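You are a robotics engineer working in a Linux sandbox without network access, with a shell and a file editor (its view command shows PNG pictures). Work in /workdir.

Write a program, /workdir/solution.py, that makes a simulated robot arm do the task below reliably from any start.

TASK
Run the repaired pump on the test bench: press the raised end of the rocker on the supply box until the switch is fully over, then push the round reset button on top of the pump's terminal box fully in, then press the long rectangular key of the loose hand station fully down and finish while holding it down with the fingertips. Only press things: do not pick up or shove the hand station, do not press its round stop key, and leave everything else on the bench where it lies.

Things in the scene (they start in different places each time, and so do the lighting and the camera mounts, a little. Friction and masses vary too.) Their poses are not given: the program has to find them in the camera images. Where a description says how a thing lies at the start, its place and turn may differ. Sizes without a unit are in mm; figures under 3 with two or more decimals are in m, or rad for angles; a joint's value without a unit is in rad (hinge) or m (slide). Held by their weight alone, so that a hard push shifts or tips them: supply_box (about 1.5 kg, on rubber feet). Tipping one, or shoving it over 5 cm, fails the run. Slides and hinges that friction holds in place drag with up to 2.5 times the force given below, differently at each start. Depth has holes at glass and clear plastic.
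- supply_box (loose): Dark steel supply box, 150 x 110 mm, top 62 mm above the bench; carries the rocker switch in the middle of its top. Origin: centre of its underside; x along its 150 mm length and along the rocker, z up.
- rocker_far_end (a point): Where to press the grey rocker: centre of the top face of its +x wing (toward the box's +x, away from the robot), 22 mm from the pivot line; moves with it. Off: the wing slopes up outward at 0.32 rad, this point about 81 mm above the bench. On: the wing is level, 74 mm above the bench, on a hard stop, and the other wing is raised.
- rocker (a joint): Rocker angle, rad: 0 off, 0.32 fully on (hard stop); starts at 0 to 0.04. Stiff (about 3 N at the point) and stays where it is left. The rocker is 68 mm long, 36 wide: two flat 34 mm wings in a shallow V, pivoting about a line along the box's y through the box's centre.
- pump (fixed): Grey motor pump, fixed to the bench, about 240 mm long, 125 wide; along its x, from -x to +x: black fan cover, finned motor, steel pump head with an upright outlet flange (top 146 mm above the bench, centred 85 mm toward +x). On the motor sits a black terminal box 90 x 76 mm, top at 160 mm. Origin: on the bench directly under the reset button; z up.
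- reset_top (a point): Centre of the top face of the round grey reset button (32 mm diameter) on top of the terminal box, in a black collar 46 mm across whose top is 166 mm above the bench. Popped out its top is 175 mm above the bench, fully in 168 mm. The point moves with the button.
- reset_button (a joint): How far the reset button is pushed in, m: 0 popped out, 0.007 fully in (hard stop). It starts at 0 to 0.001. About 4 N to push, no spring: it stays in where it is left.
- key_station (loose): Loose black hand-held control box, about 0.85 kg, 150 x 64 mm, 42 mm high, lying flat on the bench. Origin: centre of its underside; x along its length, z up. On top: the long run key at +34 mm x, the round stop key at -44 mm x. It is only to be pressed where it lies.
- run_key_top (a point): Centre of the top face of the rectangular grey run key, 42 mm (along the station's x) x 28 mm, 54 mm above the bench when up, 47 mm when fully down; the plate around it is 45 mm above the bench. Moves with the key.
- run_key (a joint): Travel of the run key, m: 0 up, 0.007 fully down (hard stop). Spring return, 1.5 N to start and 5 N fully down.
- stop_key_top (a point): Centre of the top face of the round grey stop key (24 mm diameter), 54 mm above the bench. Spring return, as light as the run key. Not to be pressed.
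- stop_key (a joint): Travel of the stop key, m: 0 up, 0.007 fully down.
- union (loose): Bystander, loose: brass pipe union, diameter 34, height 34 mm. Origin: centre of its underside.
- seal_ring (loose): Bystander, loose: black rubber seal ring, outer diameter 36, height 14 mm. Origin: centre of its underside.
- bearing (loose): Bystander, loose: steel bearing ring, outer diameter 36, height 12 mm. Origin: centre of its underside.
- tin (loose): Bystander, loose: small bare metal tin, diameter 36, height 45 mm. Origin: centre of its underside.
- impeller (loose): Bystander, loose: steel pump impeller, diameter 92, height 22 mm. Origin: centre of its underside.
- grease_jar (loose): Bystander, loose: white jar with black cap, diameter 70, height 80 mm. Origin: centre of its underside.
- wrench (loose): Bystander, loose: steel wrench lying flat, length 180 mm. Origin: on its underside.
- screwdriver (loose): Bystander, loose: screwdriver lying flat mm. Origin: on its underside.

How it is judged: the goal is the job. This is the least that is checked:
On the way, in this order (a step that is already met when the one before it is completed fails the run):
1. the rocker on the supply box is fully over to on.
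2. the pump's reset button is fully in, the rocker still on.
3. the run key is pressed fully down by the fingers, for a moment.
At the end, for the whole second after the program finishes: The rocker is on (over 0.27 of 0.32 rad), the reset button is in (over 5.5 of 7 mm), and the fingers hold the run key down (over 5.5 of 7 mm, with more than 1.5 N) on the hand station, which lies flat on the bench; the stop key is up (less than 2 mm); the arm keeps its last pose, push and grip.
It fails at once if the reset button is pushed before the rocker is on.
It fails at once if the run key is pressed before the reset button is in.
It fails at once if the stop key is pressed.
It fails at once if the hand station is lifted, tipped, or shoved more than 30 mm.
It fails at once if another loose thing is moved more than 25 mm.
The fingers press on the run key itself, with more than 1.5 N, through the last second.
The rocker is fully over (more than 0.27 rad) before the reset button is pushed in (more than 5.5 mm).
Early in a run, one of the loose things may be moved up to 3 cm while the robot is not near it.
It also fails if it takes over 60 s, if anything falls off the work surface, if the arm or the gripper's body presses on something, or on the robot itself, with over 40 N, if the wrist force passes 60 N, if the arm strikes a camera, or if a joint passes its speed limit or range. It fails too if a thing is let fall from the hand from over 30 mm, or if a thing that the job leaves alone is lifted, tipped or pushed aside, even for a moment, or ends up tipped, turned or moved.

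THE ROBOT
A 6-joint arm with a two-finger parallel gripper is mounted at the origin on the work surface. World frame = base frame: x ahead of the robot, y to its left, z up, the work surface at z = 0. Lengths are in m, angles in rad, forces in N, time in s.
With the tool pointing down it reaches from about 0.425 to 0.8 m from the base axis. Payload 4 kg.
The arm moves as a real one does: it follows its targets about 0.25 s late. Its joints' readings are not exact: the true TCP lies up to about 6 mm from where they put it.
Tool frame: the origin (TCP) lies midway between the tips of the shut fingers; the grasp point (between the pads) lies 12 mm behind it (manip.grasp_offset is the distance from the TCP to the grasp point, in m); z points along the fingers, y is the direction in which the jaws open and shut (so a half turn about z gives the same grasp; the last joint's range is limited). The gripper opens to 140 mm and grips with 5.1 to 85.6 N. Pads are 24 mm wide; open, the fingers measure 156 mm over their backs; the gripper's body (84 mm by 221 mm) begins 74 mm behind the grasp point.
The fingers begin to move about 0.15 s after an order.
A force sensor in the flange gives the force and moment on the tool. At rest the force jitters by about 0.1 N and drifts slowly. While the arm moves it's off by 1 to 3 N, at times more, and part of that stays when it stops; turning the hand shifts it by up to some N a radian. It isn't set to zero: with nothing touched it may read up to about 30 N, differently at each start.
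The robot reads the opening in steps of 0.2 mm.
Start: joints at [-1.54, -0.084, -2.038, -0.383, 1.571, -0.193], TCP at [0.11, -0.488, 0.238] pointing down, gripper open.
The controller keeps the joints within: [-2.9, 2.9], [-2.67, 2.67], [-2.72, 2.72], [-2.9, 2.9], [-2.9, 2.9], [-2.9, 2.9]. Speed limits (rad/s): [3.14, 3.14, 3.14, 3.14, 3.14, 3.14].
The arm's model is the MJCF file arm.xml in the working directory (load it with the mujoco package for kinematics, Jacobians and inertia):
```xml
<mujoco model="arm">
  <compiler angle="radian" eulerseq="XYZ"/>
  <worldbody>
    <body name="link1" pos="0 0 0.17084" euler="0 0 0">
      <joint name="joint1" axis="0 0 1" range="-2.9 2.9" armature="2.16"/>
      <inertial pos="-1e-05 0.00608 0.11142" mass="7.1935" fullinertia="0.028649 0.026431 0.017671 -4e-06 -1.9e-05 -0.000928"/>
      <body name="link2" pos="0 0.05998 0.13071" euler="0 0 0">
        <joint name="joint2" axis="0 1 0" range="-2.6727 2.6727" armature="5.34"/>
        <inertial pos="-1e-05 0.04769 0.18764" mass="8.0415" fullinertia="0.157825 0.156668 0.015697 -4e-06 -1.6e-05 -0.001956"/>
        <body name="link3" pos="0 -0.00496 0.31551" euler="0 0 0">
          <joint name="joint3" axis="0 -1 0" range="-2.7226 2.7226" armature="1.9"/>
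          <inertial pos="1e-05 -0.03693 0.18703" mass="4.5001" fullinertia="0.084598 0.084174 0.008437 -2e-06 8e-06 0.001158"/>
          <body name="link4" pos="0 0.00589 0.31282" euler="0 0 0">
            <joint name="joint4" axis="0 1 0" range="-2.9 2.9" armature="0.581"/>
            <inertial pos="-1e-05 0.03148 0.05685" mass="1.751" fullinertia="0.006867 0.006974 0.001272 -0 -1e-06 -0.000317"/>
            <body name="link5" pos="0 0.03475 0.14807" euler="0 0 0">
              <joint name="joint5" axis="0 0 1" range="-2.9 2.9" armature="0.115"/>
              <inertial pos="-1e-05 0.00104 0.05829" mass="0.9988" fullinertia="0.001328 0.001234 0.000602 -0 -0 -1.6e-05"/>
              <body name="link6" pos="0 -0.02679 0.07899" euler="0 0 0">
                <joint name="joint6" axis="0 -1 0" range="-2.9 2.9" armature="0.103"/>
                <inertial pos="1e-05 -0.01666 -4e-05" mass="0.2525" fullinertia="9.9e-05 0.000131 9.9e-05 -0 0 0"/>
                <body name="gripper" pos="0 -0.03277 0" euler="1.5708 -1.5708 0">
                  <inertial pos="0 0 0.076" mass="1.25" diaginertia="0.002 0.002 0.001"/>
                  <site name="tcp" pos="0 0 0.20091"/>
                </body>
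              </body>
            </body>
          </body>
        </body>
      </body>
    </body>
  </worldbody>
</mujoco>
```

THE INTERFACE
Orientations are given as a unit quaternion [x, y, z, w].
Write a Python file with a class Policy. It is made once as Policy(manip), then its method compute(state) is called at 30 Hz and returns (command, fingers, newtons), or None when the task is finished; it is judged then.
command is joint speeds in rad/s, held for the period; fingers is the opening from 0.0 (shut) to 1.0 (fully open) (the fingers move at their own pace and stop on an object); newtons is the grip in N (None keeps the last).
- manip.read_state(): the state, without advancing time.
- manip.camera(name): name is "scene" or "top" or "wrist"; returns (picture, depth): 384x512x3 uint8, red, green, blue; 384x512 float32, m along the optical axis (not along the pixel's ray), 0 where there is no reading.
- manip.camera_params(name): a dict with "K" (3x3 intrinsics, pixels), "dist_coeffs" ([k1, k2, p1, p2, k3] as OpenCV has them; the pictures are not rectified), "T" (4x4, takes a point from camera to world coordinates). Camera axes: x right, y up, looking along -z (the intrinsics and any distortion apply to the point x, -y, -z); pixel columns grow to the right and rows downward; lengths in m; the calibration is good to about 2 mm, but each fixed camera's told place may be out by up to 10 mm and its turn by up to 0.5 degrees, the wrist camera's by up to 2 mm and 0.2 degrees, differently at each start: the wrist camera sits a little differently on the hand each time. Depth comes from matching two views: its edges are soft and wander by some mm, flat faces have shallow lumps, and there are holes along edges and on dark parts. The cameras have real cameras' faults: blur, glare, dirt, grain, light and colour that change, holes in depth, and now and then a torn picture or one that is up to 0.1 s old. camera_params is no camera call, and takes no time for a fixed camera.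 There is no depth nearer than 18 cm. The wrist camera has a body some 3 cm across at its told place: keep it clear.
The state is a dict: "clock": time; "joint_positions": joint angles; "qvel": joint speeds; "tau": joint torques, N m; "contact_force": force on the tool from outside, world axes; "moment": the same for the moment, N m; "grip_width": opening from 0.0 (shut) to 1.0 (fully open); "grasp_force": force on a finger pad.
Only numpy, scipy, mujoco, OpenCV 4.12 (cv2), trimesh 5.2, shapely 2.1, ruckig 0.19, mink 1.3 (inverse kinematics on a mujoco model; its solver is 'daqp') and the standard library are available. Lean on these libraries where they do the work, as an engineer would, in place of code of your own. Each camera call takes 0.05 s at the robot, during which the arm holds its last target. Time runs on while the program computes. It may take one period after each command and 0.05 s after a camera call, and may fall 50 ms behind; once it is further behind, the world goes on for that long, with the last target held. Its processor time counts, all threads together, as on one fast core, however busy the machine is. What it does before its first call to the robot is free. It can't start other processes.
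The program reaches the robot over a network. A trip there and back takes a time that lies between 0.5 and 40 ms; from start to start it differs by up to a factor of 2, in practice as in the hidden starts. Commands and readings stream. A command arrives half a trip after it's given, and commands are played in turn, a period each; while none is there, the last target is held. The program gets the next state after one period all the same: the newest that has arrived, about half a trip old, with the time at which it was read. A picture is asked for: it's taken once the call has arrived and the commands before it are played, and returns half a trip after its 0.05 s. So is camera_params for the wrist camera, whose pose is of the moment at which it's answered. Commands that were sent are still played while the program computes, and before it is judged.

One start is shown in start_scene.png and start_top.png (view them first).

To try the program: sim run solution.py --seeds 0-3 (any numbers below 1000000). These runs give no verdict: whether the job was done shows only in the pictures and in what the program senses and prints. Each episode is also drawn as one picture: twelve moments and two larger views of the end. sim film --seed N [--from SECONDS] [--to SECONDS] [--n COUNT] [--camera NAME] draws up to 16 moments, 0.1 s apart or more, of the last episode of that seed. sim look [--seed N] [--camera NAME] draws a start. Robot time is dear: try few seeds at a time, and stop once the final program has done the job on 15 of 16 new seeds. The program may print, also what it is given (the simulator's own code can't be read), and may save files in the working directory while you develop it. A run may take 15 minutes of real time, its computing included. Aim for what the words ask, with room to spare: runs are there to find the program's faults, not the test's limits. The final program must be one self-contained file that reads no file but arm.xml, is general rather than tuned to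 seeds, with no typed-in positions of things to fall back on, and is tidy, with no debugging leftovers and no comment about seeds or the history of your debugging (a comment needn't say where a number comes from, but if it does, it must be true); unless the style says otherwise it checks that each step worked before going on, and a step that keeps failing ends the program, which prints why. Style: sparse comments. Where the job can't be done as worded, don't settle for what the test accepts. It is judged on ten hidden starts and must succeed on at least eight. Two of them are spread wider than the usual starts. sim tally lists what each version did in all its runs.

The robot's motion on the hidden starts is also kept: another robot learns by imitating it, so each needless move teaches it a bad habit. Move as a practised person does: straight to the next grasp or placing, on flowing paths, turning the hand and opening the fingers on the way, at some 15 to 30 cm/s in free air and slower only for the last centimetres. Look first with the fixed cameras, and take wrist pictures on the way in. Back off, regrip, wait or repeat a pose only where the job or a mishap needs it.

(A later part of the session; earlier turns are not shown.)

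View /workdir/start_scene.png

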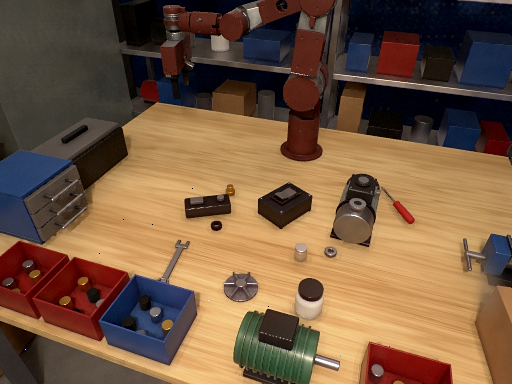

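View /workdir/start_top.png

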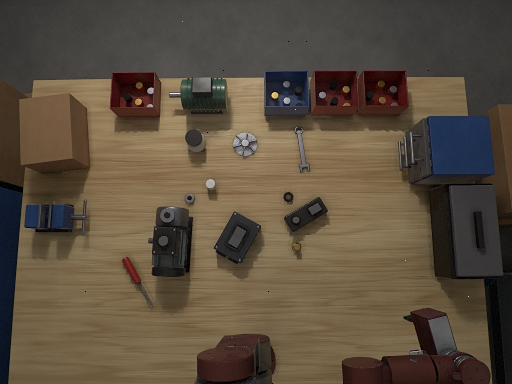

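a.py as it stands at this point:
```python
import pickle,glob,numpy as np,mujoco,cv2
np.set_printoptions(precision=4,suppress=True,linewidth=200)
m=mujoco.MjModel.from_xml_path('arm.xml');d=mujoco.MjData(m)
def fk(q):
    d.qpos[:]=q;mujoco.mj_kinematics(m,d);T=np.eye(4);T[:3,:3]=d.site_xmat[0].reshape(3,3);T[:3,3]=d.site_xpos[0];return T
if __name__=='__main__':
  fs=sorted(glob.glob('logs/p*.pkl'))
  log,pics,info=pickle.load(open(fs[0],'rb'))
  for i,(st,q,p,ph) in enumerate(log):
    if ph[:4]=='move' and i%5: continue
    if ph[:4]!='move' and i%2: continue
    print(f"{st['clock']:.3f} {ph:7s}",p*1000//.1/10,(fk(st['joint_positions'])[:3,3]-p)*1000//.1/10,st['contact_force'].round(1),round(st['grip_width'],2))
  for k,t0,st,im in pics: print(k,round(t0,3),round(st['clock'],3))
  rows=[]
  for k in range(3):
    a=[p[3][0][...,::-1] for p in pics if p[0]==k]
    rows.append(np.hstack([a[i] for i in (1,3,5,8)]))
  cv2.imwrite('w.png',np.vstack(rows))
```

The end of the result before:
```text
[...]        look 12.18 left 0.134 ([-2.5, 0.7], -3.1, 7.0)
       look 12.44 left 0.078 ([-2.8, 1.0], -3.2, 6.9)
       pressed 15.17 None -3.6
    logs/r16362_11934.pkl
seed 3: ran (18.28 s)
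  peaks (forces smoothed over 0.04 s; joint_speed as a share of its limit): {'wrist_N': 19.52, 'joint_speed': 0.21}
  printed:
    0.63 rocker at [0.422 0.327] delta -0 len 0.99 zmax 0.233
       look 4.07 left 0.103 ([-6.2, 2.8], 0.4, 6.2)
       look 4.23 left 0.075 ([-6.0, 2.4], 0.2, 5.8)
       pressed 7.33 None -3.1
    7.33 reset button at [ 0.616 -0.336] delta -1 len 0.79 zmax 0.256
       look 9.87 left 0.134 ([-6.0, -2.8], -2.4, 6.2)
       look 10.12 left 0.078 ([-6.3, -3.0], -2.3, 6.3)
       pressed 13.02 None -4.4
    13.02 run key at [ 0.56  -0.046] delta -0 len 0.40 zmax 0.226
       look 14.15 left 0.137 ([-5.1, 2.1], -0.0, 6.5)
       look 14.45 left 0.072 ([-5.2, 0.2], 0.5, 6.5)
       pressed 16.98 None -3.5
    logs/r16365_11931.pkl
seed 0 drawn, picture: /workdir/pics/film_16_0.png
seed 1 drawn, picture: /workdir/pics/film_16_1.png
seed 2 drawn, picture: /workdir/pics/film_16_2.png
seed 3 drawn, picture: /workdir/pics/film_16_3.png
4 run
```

```bash
cd /workdir; cat > d.py <<'E'
from a import *
import sys
f=sorted(glob.glob('logs/r*.pkl'))[int(sys.argv[1])]
log,ev,pics,_=pickle.load(open(f,'rb')); pp=None
for i,(st,p,ph,v) in enumerate(log):
    x=fk(st['joint_positions'])[:3,3]; sp=0 if pp is None else np.linalg.norm(x-pp[0])/max(st['clock']-pp[1],1e-3); pp=(x,st['clock'])
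    if i%3==0: print(f"{st['clock']:.2f} {ph[:9]:9s}",(x*1e3).round(1),None if p is None else ((p[:3]-x)*1e3).round(1),round(sp*1e3),st['contact_force'].round(1))
E
python d.py 0
```

View /workdir/pics/film_16_1.png

```text
0.01           [ 110.4 -482.9  232.6] None 0 [ 2.7  5.3 -8.7]
0.17           [ 110.3 -482.9  232.6] None 2 [ 3.   5.4 -8.7]
0.27           [ 110.4 -482.8  232.6] None 1 [ 2.8  5.1 -8.9]
0.37           [ 110.3 -482.9  232.7] None 1 [ 2.7  4.9 -9. ]
0.47           [ 110.3 -482.9  232.6] None 0 [ 2.6  5.1 -8.8]
0.57           [ 110.3 -482.9  232.7] None 0 [ 2.7  4.8 -9. ]
0.67 move rock [ 110.3 -482.9  232.6] [ 0.2  0.  -0. ] 0 [ 2.6  5.3 -8.8]
0.77 move rock [ 110.3 -483.1  232.9] [ 3.8  0.8 -0.6] 9 [ 2.1  5.1 -9.1]
0.87 move rock [ 110.5 -484.9  235.1] [13.7  4.1 -4. ] 32 [ 2.4  5.  -9.3]
0.97 move rock [ 112.9 -485.7  236.4] [28.2  7.5 -7.4] 37 [ 1.6  4.9 -9.6]
1.07 move rock [ 119.8 -485.5  237. ] [ 44.9  10.9 -11.2] 89 [ 1.5  6.2 -8.8]
1.17 move rock [ 132.5 -483.9  235.6] [ 59.3  13.4 -13.9] 151 [ 1.5  5.3 -9.5]
1.27 move rock [ 151.  -481.1  232.7] [ 68.1  14.7 -15.5] 206 [ 0.9  5.7 -9.2]
1.37 move rock [ 174.1 -478.1  229.5] [ 72.3  15.8 -17.4] 245 [ 1.1  7.6 -9.9]
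1.47 move rock [ 199.5 -474.4  225.5] [ 73.9  16.2 -18.9] 265 [ 1.4  5.5 -9.4]
1.57 move rock [ 226.  -470.5  220.9] [ 74.4  16.4 -20.4] 274 [ 0.2  5.6 -9.1]
1.67 move rock [ 253.  -466.5  215.7] [ 74.3  16.5 -22.1] 278 [ 1.4  5.1 -9. ]
1.77 move rock [ 280.1 -462.4  209.9] [ 73.8  16.4 -24.1] 280 [  0.3   7.1 -10. ]
1.87 move rock [ 307.2 -458.3  203.5] [ 73.   16.3 -26.5] 281 [ 0.9  5.4 -9.1]
2.03 move rock [ 351.8 -451.4  191. ] [ 53.9  13.5 -24.2] 281 [ 1.8  5.8 -8.7]
2.13 move rock [ 373.  -447.2  183.2] [ 56.4  13.7 -28.7] 200 [-0.8  5.9 -9.2]
2.29 move rock [ 405.2 -442.2  171.4] [ 45.1  11.4 -30.8] 226 [ 1.1  5.9 -8.5]
2.39 press roc [ 421.7 -438.9  162.5] [ 42.3  10.3 -36.3] 184 [-1.7  4.6 -9.8]
2.49 press roc [ 439.3 -436.6  153. ] [ 33.4   9.5 -43.1] 205 [-1.5  4.9 -9.3]
2.59 press roc [ 454.3 -434.1  140.1] [ 20.8   7.3 -46.1] 198 [-1.5  5.1 -8.9]
2.69 press roc [ 466.1 -432.   125.2] [  9.1   5.2 -42.7] 185 [-1.1  5.  -9. ]
2.79 press roc [ 472.7 -430.4  109.4] [  2.4   3.6 -33.3] 164 [-0.4  5.5 -9.8]
2.89 press roc [ 475.7 -429.5   95.7] [ -0.6   2.7 -21.3] 127 [-1.   4.2 -9.3]
2.99 press roc [ 477.4 -430.    87.3] [ -2.3   3.2 -13.3] 65 [-1.3  4.6 -9.8]
3.09 press roc [ 478.4 -430.9   83.5] [ -3.2   4.1 -10.1] 30 [-0.8  5.8 -9.2]
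3.19 press roc [ 478.8 -431.3   81.6] [-3.6  4.5 -8.7] 16 [-1.   4.5 -9.2]
3.29 press roc [ 478.9 -431.5   80.4] [-3.8  4.7 -8. ] 10 [-1.7  5.3 -7.9]
3.39 press roc [ 479.1 -431.7   79.9] [-3.9  4.9 -8. ] 8 [-2.7  6.2 -5.7]
3.49 press roc [ 479.2 -431.9   79.4] [-4.   5.1 -7.9] 6 [-2.6  6.  -5.5]
3.59 press roc [ 479.2 -432.    78.8] [-4.1  5.2 -7.9] 6 [-2.1  5.4 -5.3]
3.69 press roc [ 479.3 -432.1   78.3] [-4.1  5.3 -7.9] 5 [-1.3  4.2 -5.2]
3.79 press roc [ 479.3 -432.2   77.9] [-4.2  5.4 -7.9] 5 [-0.5  3.3 -4.6]
3.89 press roc [ 479.4 -432.3   77.4] [-4.2  5.5 -8. ] 5 [ 0.3  2.4 -4.5]
3.99 press roc [ 479.4 -432.4   77. ] [-4.3  5.6 -8.1] 4 [ 0.9  1.8 -3.7]
4.09 press roc [ 479.4 -432.4   76.5] [-4.3  5.6 -8. ] 6 [ 0.9  1.5 -3.6]
4.19 press roc [ 479.3 -432.4   75.9] [-4.2  5.6 -7.9] 7 [ 0.8  1.3 -3.8]
4.29 press roc [ 479.3 -432.3   75.2] [-4.1  5.4 -7.8] 7 [ 1.   1.4 -4.2]
4.39 press roc [ 479.  -431.9   74.2] [-3.9  5.1 -7.3] 12 [ 0.8  1.3 -4.6]
4.49 press roc [ 478.8 -431.5   73.2] [-3.6  4.7 -6.8] 10 [ 0.8  1.7 -4.8]
4.59 press roc [ 478.7 -431.3   72.5] [-3.5  4.5 -6.5] 7 [ 1.   1.5 -4.8]
4.69 press roc [ 478.7 -431.4   72. ] [-3.6  4.6 -6.6] 4 [ 0.4  1.3 -4.3]
4.79 press roc [ 478.6 -431.2   71.4] [-3.5  4.4 -6.5] 7 [ 0.4  1.4 -4.9]
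4.89 press roc [ 478.7 -431.3   71. ] [-3.5  4.5 -6.5] 4 [ 0.7  1.6 -4.8]
4.99 press roc [ 478.7 -431.4   70.7] [-3.6  4.6 -6.7] 3 [-0.6  2.7 -2.5]
5.09 press roc [ 478.8 -431.4   70.3] [-3.6  4.6 -6.9] 4 [-1.4  3.5 -1.4]
5.19 move rese [ 478.9 -431.5   70.2] [-3.7  4.7 -0.9] 2 [-4.6  6.2  3.2]
5.29 move rese [ 478.9 -431.5   70.2] [-3.7  4.7  7. ] 1 [-5.4  7.   4.4]
5.39 move rese [ 478.  -430.3   70.4] [-2.8  4.6 20.7] 30 [-0.5  3.1 -7. ]
5.49 move rese [ 476.6 -427.4   72.7] [-0.9  8.5 38.1] 55 [ -1.2   4.8 -10.8]
5.59 move rese [ 477.2 -428.    85.2] [-0.4 24.  47.5] 152 [-2.6  4.9 -9.7]
5.69 move rese [ 478.4 -425.   102.5] [-0.2 40.9 49.8] 187 [-0.9  3.9 -8.9]
5.79 move rese [ 479.6 -415.7  122. ] [ 0.2 54.  46.8] 231 [-1.   2.6 -8.8]
5.89 move rese [ 481.3 -400.5  141.9] [ 0.2 62.9 41.2] 258 [-1.6  2.5 -8.3]
5.99 move rese [ 483.1 -381.3  160.3] [ 0.2 68.7 35.1] 270 [-0.5  5.1 -8.7]
6.09 move rese [ 485.  -359.2  176.6] [ 0.2 72.5 29.5] 276 [-1.3  4.6 -9.4]
6.19 move rese [ 486.8 -335.3  190.8] [ 0.2 75.  24.3] 279 [-2.5  2.8 -8.8]
6.29 move rese [ 488.7 -310.1  203.1] [ 0.3 76.8 19.4] 280 [-3.7  2.6 -8.2]
6.39 move rese [ 490.7 -284.1  213.6] [ 0.3 78.1 14.5] 281 [-2.8  3.2 -9.5]
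6.49 move rese [ 492.6 -257.4  222.4] [ 0.3 79.1  9.4] 281 [ -4.2   3.6 -10.3]
6.59 move rese [ 494.6 -230.3  229.5] [ 0.3 79.9  3.3] 281 [-3.6  2.7 -9.9]
6.75 move rese [ 497.9 -186.5  236.8] [-1.2 62.8 -6.7] 281 [-3.3  3.  -8.5]
6.92 move rese [ 500.1 -149.4  238.2] [ -4.3  46.3 -15.2] 204 [-4.9  3.1 -7.8]
7.02 move rese [ 500.3 -132.1  236.2] [ -7.3  43.7 -24. ] 138 [-4.1  2.2 -9. ]
7.12 press res [ 500.8 -117.1  232.6] [ -8.8  35.8 -32.5] 165 [-3.8  3.6 -7.6]
7.22 press res [ 499.3 -102.7  224.3] [ -7.3  22.8 -37.4] 168 [-4.1  3.8 -9.2]
7.32 press res [498.3 -92.2 214.6] [ -6.2  12.3 -39.6] 131 [-3.7  3.3 -8.4]
7.42 press res [497.8 -86.4 203. ] [ -5.7   6.6 -35.2] 131 [-5.   3.  -8.8]
7.52 press res [497.2 -83.7 190.9] [ -5.1   3.8 -25.5] 118 [-3.7  2.9 -9.3]
7.62 press res [496.7 -82.4 181.3] [ -4.6   2.5 -16.5] 84 [-4.   2.7 -9.8]
7.72 press res [496.8 -82.  175.7] [ -4.7   2.1 -11.4] 42 [-3.8  3.  -9.7]
7.82 press res [497.2 -82.  173.3] [-5.1  2.1 -9.4] 20 [-3.7  3.  -9.1]
7.92 press res [497.4 -82.  171.7] [-5.3  2.1 -8.4] 14 [-3.9  3.4 -8.7]
8.02 press res [497.6 -82.  171.1] [-5.5  2.1 -8.3] 4 [-7.8  3.3 -4. ]
8.12 press res [497.6 -82.  170.3] [-5.5  2.1 -8. ] 8 [-7.   3.6 -4.5]
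8.22 press res [497.6 -82.  169.6] [-5.5  2.1 -7.7] 8 [-6.5  3.2 -4.3]
8.32 press res [497.6 -82.  168.9] [-5.5  2.1 -7.5] 7 [-6.   3.1 -4.3]
8.42 press res [497.6 -82.  168.3] [-5.5  2.1 -7.4] 6 [-5.6  2.8 -4.3]
8.52 press res [497.6 -82.  167.7] [-5.5  2.1 -7.4] 6 [-5.2  2.7 -4.6]
8.62 press res [497.5 -82.  167.2] [-5.5  2.1 -7.3] 5 [-4.7  2.  -4.5]
8.72 press res [497.5 -82.  166.6] [-5.4  2.1 -7.3] 5 [-4.   2.2 -4.3]
8.82 press res [497.5 -82.  166.1] [-5.4  2.1 -7.3] 5 [-3.9  2.5 -5. ]
8.92 press res [497.5 -82.  165.6] [-5.4  2.1 -7.2] 5 [-3.5  2.1 -4.5]
9.02 press res [497.5 -82.  165. ] [-5.4  2.1 -7.2] 5 [-3.2  1.9 -4.3]
9.12 press res [497.6 -82.  164.8] [-5.5  2.1 -7.5] 1 [-7.5  2.7  0.4]
9.22 move run  [497.6 -82.  164.7] [-5.6  2.1 -1.5] 1 [-13.2   4.1   6.3]
9.32 move run  [497.6 -82.  164.7] [-5.6  2.1  6.5] 1 [-14.3   4.6   8.1]
9.42 move run  [496.3 -81.5 164.9] [-4.2  2.8 20.1] 29 [-3.5  1.2 -8.3]
9.52 move run  [494.5 -80.7 168.5] [-2.4  9.8 35.7] 71 [ -4.8   2.2 -11.4]
9.62 move run  [495.6 -80.2 180.4] [-3.6 29.  41.3] 129 [-2.6  1.7 -9.4]
9.72 move run  [495.8 -75.2 195.1] [-3.8 50.1 36.1] 175 [ -5.    0.9 -10.7]
9.82 move run  [496.9 -62.5 211.7] [-4.8 65.2 23.1] 223 [-3.6  1.2 -9.4]
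9.92 move run  [497.5 -42.6 224.9] [-5.4 73.3  9.9] 245 [-4.4  1.8 -9.3]
10.02 move run  [497.5 -18.3 232.8] [-5.5 76.8 -0.8] 260 [-5.2  2.5 -9.9]
10.12 move run  [497.5   8.2 236.3] [-5.4 78.  -9. ] 270 [ -3.    0.9 -10.3]
10.22 move run  [497.3  35.5 236.8] [ -5.3  77.8 -15.9] 277 [-5.9  1.4 -8.7]
10.32 move run  [497.1  63.1 234.3] [ -5.1  77.2 -21.2] 277 [-5.1 -0.5 -9. ]
10.42 move run  [497.2  90.6 229.6] [ -5.1  76.1 -25.8] 278 [-5.1  0.7 -8. ]
10.52 move run  [497.2 117.8 223.2] [ -5.2  74.8 -30. ] 280 [-4.8 -0.7 -8.9]
10.62 move run  [497.3 144.7 215.2] [ -5.3  73.2 -34. ] 280 [-4.6 -1.4 -8.9]
10.72 move run  [497.4 171.1 205.7] [ -5.3  71.2 -38.2] 280 [-4.9 -1.4 -6.7]
10.88 move run  [497.2 211.4 187.8] [ -5.8  53.6 -35.7] 270 [-5.3 -0.4 -9.4]
10.97 move run  [496.7 230.6 177.4] [ -8.9  53.3 -42.8] 208 [-4.8 -2.6 -8.8]
11.13 move run  [495.6 261.2 158. ] [-11.9  38.1 -41.7] 236 [-5.1 -1.2 -8.6]
11.23 press run [493.1 275.6 145.2] [-11.   35.2 -46.5] 179 [-5.4 -1.1 -8.7]
11.33 press run [491.3 289.9 132.1] [ -9.1  27.6 -52.1] 204 [-6.2 -1.9 -8.6]
11.43 press run [489.1 302.2 115.7] [ -6.9  16.4 -51.9] 206 [ -4.8  -2.2 -10.3]
11.53 press run [488.  311.5  98.3] [ -5.8   7.2 -45.6] 195 [-5.3 -2.1 -8.9]
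11.63 press run [487.1 316.4  81.1] [ -4.9   2.2 -34.7] 169 [-5.5 -2.7 -8. ]
11.73 press run [487.  318.9  67.4] [ -4.9  -0.2 -22.7] 124 [-3.9 -2.9 -9.1]
11.83 press run [486.9 319.9  57.8] [ -4.7  -1.3 -13.5] 83 [ -5.4  -2.5 -10. ]
11.93 press run [487.3 320.5  53.1] [-5.1 -1.9 -9.4] 32 [-4.  -2.5 -9.2]
12.03 press run [487.9 321.   51.4] [-5.7 -2.4 -8.2] 15 [-4.9 -2.8 -9.5]
12.13 press run [488.1 321.2  50.3] [-5.9 -2.5 -7.5] 10 [-5.9 -2.9 -7.9]
12.23 press run [488.1 321.2  49.4] [-5.9 -2.6 -7.2] 9 [-6.1 -2.7 -7.1]
12.33 press run [488.1 321.2  48.6] [-5.9 -2.6 -6.9] 7 [-6.2 -2.6 -6.3]
12.43 press run [488.1 321.2  48. ] [-5.9 -2.6 -6.7] 6 [-6.7 -2.7 -6.3]
12.53 press run [488.  321.2  47.4] [-5.9 -2.6 -6.6] 6 [-6.1 -2.5 -5.8]
12.63 press run [488.  321.2  46.8] [-5.9 -2.5 -6.6] 6 [-6.3 -2.7 -5.3]
12.73 press run [488.  321.2  46.3] [-5.9 -2.5 -6.5] 5 [-6.3 -2.9 -5.5]
12.83 press run [488.  321.2  45.7] [-5.9 -2.5 -6.5] 5 [-5.8 -2.8 -5. ]
12.93 press run [488.  321.2  45.2] [-5.9 -2.5 -6.5] 5 [-5.9 -2.9 -4.9]
13.03 press run [488.  321.2  44.7] [-5.9 -2.5 -6.5] 5 [-5.6 -3.1 -4.5]
13.13 press run [488.  321.2  44.2] [-5.9 -2.5 -6.5] 5 [-5.7 -2.9 -3.9]
13.23 press run [488.  321.2  43.7] [-5.8 -2.5 -6.4] 5 [-5.5 -3.  -4.2]
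13.33 press run [488.1 321.2  43.3] [-5.9 -2.6 -6.5] 1 [-8.7 -4.6 -0.7]
13.43 press run [488.3 321.3  43.3] [-6.1 -2.7 -6.4] 5 [-10.1  -4.9   2.4]
13.53 press run [488.5 321.4  43.2] [-6.4 -2.8 -6.4] 2 [-10.4  -5.1   3.7]
13.63 press run [488.7 321.5  43.2] [-6.5 -2.9 -6.4] 1 [-10.7  -5.5   4.8]
13.73 press run [488.7 321.5  43.2] [-6.5 -2.9 -6.3] 0 [-10.6  -5.5   5.2]
13.83 press run [488.7 321.5  43.2] [-6.6 -2.9 -6.3] 0 [-11.1  -5.6   5. ]
```

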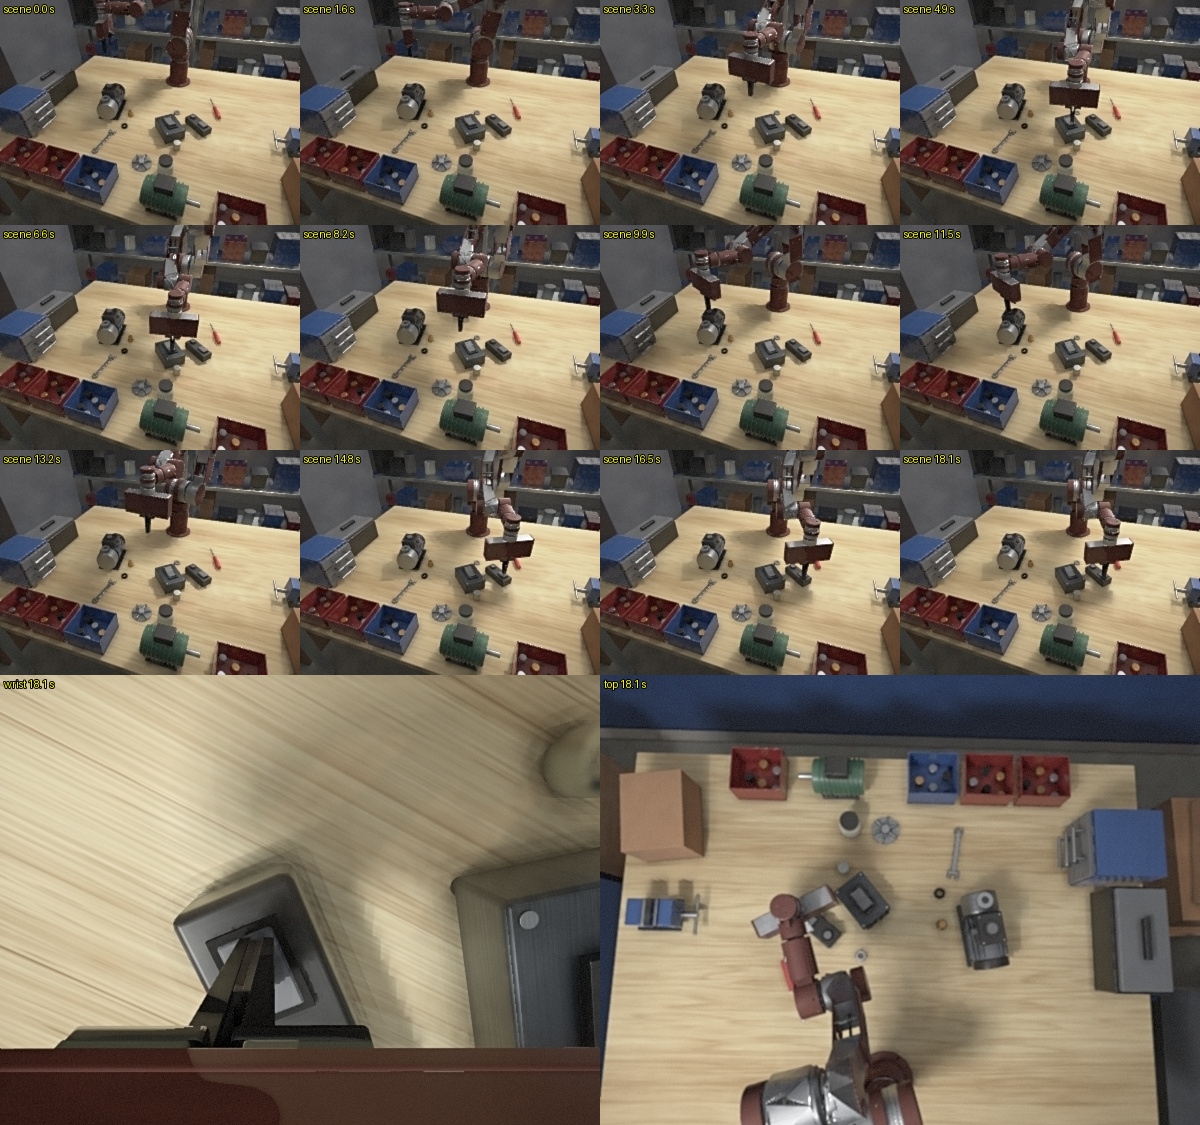

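```bash
cd /workdir; cat > e.py <<'E'
from a import *
from scipy.optimize import least_squares
from scipy.signal import lfilter
for n,f in enumerate(sorted(glob.glob('logs/r*.pkl'))):
    log=pickle.load(open(f,'rb'))[0][:-1]
    t=np.array([l[0]['clock'] for l in log]);Q=np.array([l[0]['joint_positions'] for l in log]);V=np.array([l[3] for l in log]);QD=np.array([l[0]['qvel'] for l in log])
    C=Q[0]+np.cumsum(V,0)/30
    # command i is played during the period before state i+1
    tk=np.c_[t[1:]-1/30,t[1:]].ravel(); Ck=np.stack([np.r_[Q[:1],C[:-2]],C[:-1]],1).reshape(-1,6); tk=np.maximum.accumulate(tk)
    def res(x):
        return Q+x[1]*QD-np.stack([np.interp(t-x[0],tk,Ck[:,j]) for j in range(6)],1)
    o=least_squares(lambda x:(res(x)-np.median(res(x),0))[t>1.5].ravel(),[.1,.15]); r=res(o.x)
    print(o.x,r[t>1.5].std(0),np.median(r,0))
    if n==0:
        for i in list(range(14,34))+list(range(34,230,5)): print(round(t[i],2),(r[i]*1e3).round(1),V[i].round(3))
E
python e.py
```

```text
[0.1154 0.1335] [0.0008 0.0021 0.0017 0.0021 0.0007 0.0004] [-0.     -0.0004  0.0091 -0.0047 -0.      0.    ]
0.53 [-0.  -0.2  0.  -0.3 -0.2  0. ] [0. 0. 0. 0. 0. 0.]
0.57 [-0.2 -0.1 -0.1  0.1  0.   0.3] [0. 0. 0. 0. 0. 0.]
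0.6 [ 0.  -0.   0.1  0.3  0.1 -0.1] [0. 0. 0. 0. 0. 0.]
0.63 [-0.  -0.1 -0.2 -0.  -0.  -0. ] [ 0.002 -0.237 -0.541 -0.725 -0.001  0.   ]
0.67 [-0.  -0.4  0.1 -0.   0.1  0. ] [ 0.013  0.007  0.001 -0.006 -0.     0.002]
0.7 [-0.2 -0.2  0.1 -0.   0.1 -0.2] [ 0.036  0.007  0.    -0.007  0.     0.007]
0.73 [-0.1 -1.  -1.9 -4.   0.2  0.1] [ 0.07   0.014  0.    -0.014  0.     0.013]
0.77 [-0.4 -0.1  2.4 -2.3 -0.5 -0.1] [ 0.114  0.023  0.001 -0.023  0.     0.021]
0.8 [ 0.1  1.5  9.3  1.2  0.2 -0.1] [ 0.161  0.035  0.001 -0.033  0.     0.03 ]
0.83 [-0.3 -0.   9.3 -2.2 -0.2 -0.1] [ 0.209  0.047  0.003 -0.044  0.     0.039]
0.87 [-0.9 -0.6  9.  -3.6 -0.5 -0.5] [ 0.256  0.062  0.006 -0.056  0.     0.048]
0.9 [-0.3 -0.6  8.7 -4.  -0.3 -0.7] [ 0.303  0.079  0.01  -0.068  0.     0.057]
0.93 [ 0.1 -0.2  8.2 -3.7 -0.1  0.5] [ 0.35   0.098  0.016 -0.081  0.     0.066]
0.97 [ 0.1 -0.3  8.4 -3.7 -0.3  0.6] [ 0.397  0.12   0.025 -0.095  0.     0.075]
1.0 [-0.1 -2.3  7.4 -3.6 -0.5  0. ] [ 0.444  0.145  0.035 -0.11   0.     0.083]
1.03 [ 0.4 -2.9  8.9 -4.6 -0.3  0.3] [ 0.488  0.174  0.048 -0.126  0.     0.091]
1.07 [ 0.8 -2.1 10.  -6.  -0.1  0.4] [ 0.522  0.202  0.063 -0.139  0.     0.096]
1.1 [ 0.7 -1.6  8.6 -6.  -0.5  0.4] [ 0.545  0.229  0.079 -0.15   0.     0.099]
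1.13 [ 0.8 -0.5  7.4 -5.4 -0.3  0.2] [ 0.555  0.252  0.094 -0.158  0.     0.099]
1.17 [ 1.2  0.4  6.4 -3.9 -0.3  0.4] [ 0.555  0.271  0.108 -0.163  0.     0.097]
1.2 [ 1.1  0.1  6.6 -3.6 -0.1  0.1] [ 0.552  0.288  0.122 -0.166 -0.     0.094]
1.37 [ 0.2 -0.7  7.5 -4.   0.1 -0.3] [ 0.53   0.369  0.193 -0.176 -0.     0.074]
1.53 [ 0.9 -0.4  7.5 -3.7  0.  -0.1] [ 0.501  0.439  0.262 -0.177 -0.     0.048]
1.7 [ 1.1  0.2  7.3 -4.1 -0.2 -0.4] [ 0.467  0.501  0.327 -0.175 -0.     0.019]
1.87 [ 1.1  0.5  7.9 -3.9 -0.  -0.1] [ 0.427  0.559  0.382 -0.177 -0.    -0.011]
2.1 [ 4.2  5.4  7.5 -3.3 -0.7 -0.2] [ 0.369  0.582  0.354 -0.228 -0.    -0.047]
2.33 [ 2.9  5.3  6.5 -2.3 -0.8  0.8] [ 0.228  0.541  0.272 -0.269 -0.    -0.058]
2.49 [ 1.3  1.1  7.3 -4.9  0.6  0.7] [ 0.101  0.465  0.066 -0.399 -0.    -0.024]
2.66 [ 2.1  2.4  7.8 -4.7  0.5  1.2] [-0.     0.252 -0.054 -0.306  0.    -0.   ]
2.82 [ 2.1  4.5  8.2 -1.6  0.2  0.7] [-0.     0.07  -0.011 -0.081  0.    -0.   ]
2.99 [-0.   1.  10.9 -4.   0.2  0.3] [-0.     0.011 -0.002 -0.013  0.    -0.   ]
3.16 [-0.2 -0.5  9.9 -5.  -0.1 -0.2] [-0.     0.011 -0.002 -0.013  0.    -0.   ]
3.32 [ 0.2 -2.5  9.9 -4.9 -0.4  0.2] [-0.     0.011 -0.002 -0.013  0.    -0.   ]
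3.49 [ 0.2 -0.7 10.4 -5.9 -0.5 -0. ] [-0.     0.012 -0.002 -0.013  0.    -0.   ]
3.66 [-0.3 -0.5 10.8 -6.  -0.2  0.1] [-0.     0.012 -0.002 -0.013  0.    -0.   ]
3.82 [-0.6 -0.8 10.8 -6.2  0.1 -0. ] [-0.     0.012 -0.001 -0.013  0.    -0.   ]
3.99 [-0.2 -0.5 10.9 -6.6 -0.6  0. ] [-0.     0.012 -0.001 -0.013  0.    -0.   ]
4.16 [-0.3 -0.4 10.8 -6.2 -0.2  0.1] [-0.     0.012 -0.001 -0.013  0.    -0.   ]
4.32 [-0.2 -0.5 10.2 -4.8 -0.1  0. ] [-0.     0.012 -0.001 -0.013  0.    -0.   ]
4.49 [-0.1  0.1  8.8 -4.7 -0.2  0. ] [-0.     0.012 -0.001 -0.013  0.    -0.   ]
4.66 [ 0.  -0.3  9.3 -4.8 -0.3  0. ] [-0.     0.012 -0.001 -0.013  0.    -0.   ]
4.82 [ 0.1  0.1  9.5 -5.  -0.5  0.1] [-0.     0.012 -0.001 -0.013  0.    -0.   ]
4.99 [ 0.1 -0.7  9.6 -4.8 -1.   0. ] [-0.     0.012 -0.001 -0.013  0.    -0.   ]
5.16 [ 0.5 -1.7  9.4 -4.7 -1.3 -0.2] [-0.    -0.282  0.027  0.309  0.    -0.   ]
5.32 [-0.5  4.9  8.7 -8.3  0.6 -0.3] [ 0.003 -0.266  0.038  0.304  0.    -0.001]
5.49 [ 0.4  2.9  2.1  0.1  0.4 -0.3] [ 0.105 -0.586 -0.098  0.489 -0.    -0.052]
5.66 [-0.4  0.1  9.4 -3.2  0.4 -0.5] [ 0.234 -0.68  -0.261  0.418  0.    -0.096]
5.82 [-0.2  0.1  9.  -5.3  0.7 -0. ] [ 0.298 -0.619 -0.286  0.333  0.    -0.092]
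5.99 [ 0.2 -1.3  9.2 -4.6  0.5  0. ] [ 0.348 -0.553 -0.266  0.287  0.    -0.071]
6.16 [ 0.2 -2.2  8.8 -4.2  0.8  0.3] [ 0.394 -0.481 -0.233  0.247  0.    -0.043]
6.32 [ 0.2 -3.1  8.2 -4.3  0.6  0.3] [ 0.439 -0.396 -0.204  0.192  0.    -0.011]
6.49 [ 0.4 -3.8  8.1 -4.3  0.9  0.2] [ 0.481 -0.291 -0.192  0.099  0.     0.022]
6.66 [ 0.3 -4.2  8.  -4.7  0.8 -0.1] [ 0.497 -0.138 -0.229 -0.091  0.     0.049]
6.95 [ 0.4 -4.7  8.7  2.2  2.4 -1.4] [ 0.292 -0.045 -0.392 -0.347 -0.     0.013]
7.12 [-0.  -0.9  9.1 -6.4  1.2 -0.1] [ 0.085  0.194 -0.264 -0.458 -0.     0.014]
7.28 [ 0.5 -3.5  9.6 -5.   1.3 -0.7] [-0.     0.26  -0.205 -0.465  0.    -0.   ]
7.45 [ 0.8 -3.   8.3 -1.6  0.8 -0.3] [ 0.     0.092 -0.061 -0.153 -0.     0.   ]
7.62 [ 0.  -1.9  8.  -1.6  0.2  0.1] [-0.     0.012 -0.008 -0.019  0.    -0.   ]
7.78 [-0.1 -0.8 10.  -5.2  0.1  0. ] [-0.     0.012 -0.008 -0.02   0.    -0.   ]
7.95 [-0.1 -0.7  9.8 -4.8 -0.  -0. ] [-0.     0.012 -0.008 -0.02   0.    -0.   ]
[0.115  0.1363] [0.0013 0.0017 0.002  0.0019 0.0012 0.0006] [ 0.0004 -0.0011  0.0094 -0.0045  0.0001 -0.0001]
[0.1155 0.1359] [0.0014 0.0019 0.0022 0.0019 0.0008 0.0007] [ 0.0002 -0.001   0.0088 -0.0044  0.     -0.0001]
[0.1167 0.134 ] [0.0012 0.0019 0.0018 0.0019 0.0014 0.0006] [ 0.0001 -0.0014  0.0096 -0.0046 -0.0001 -0.    ]
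```

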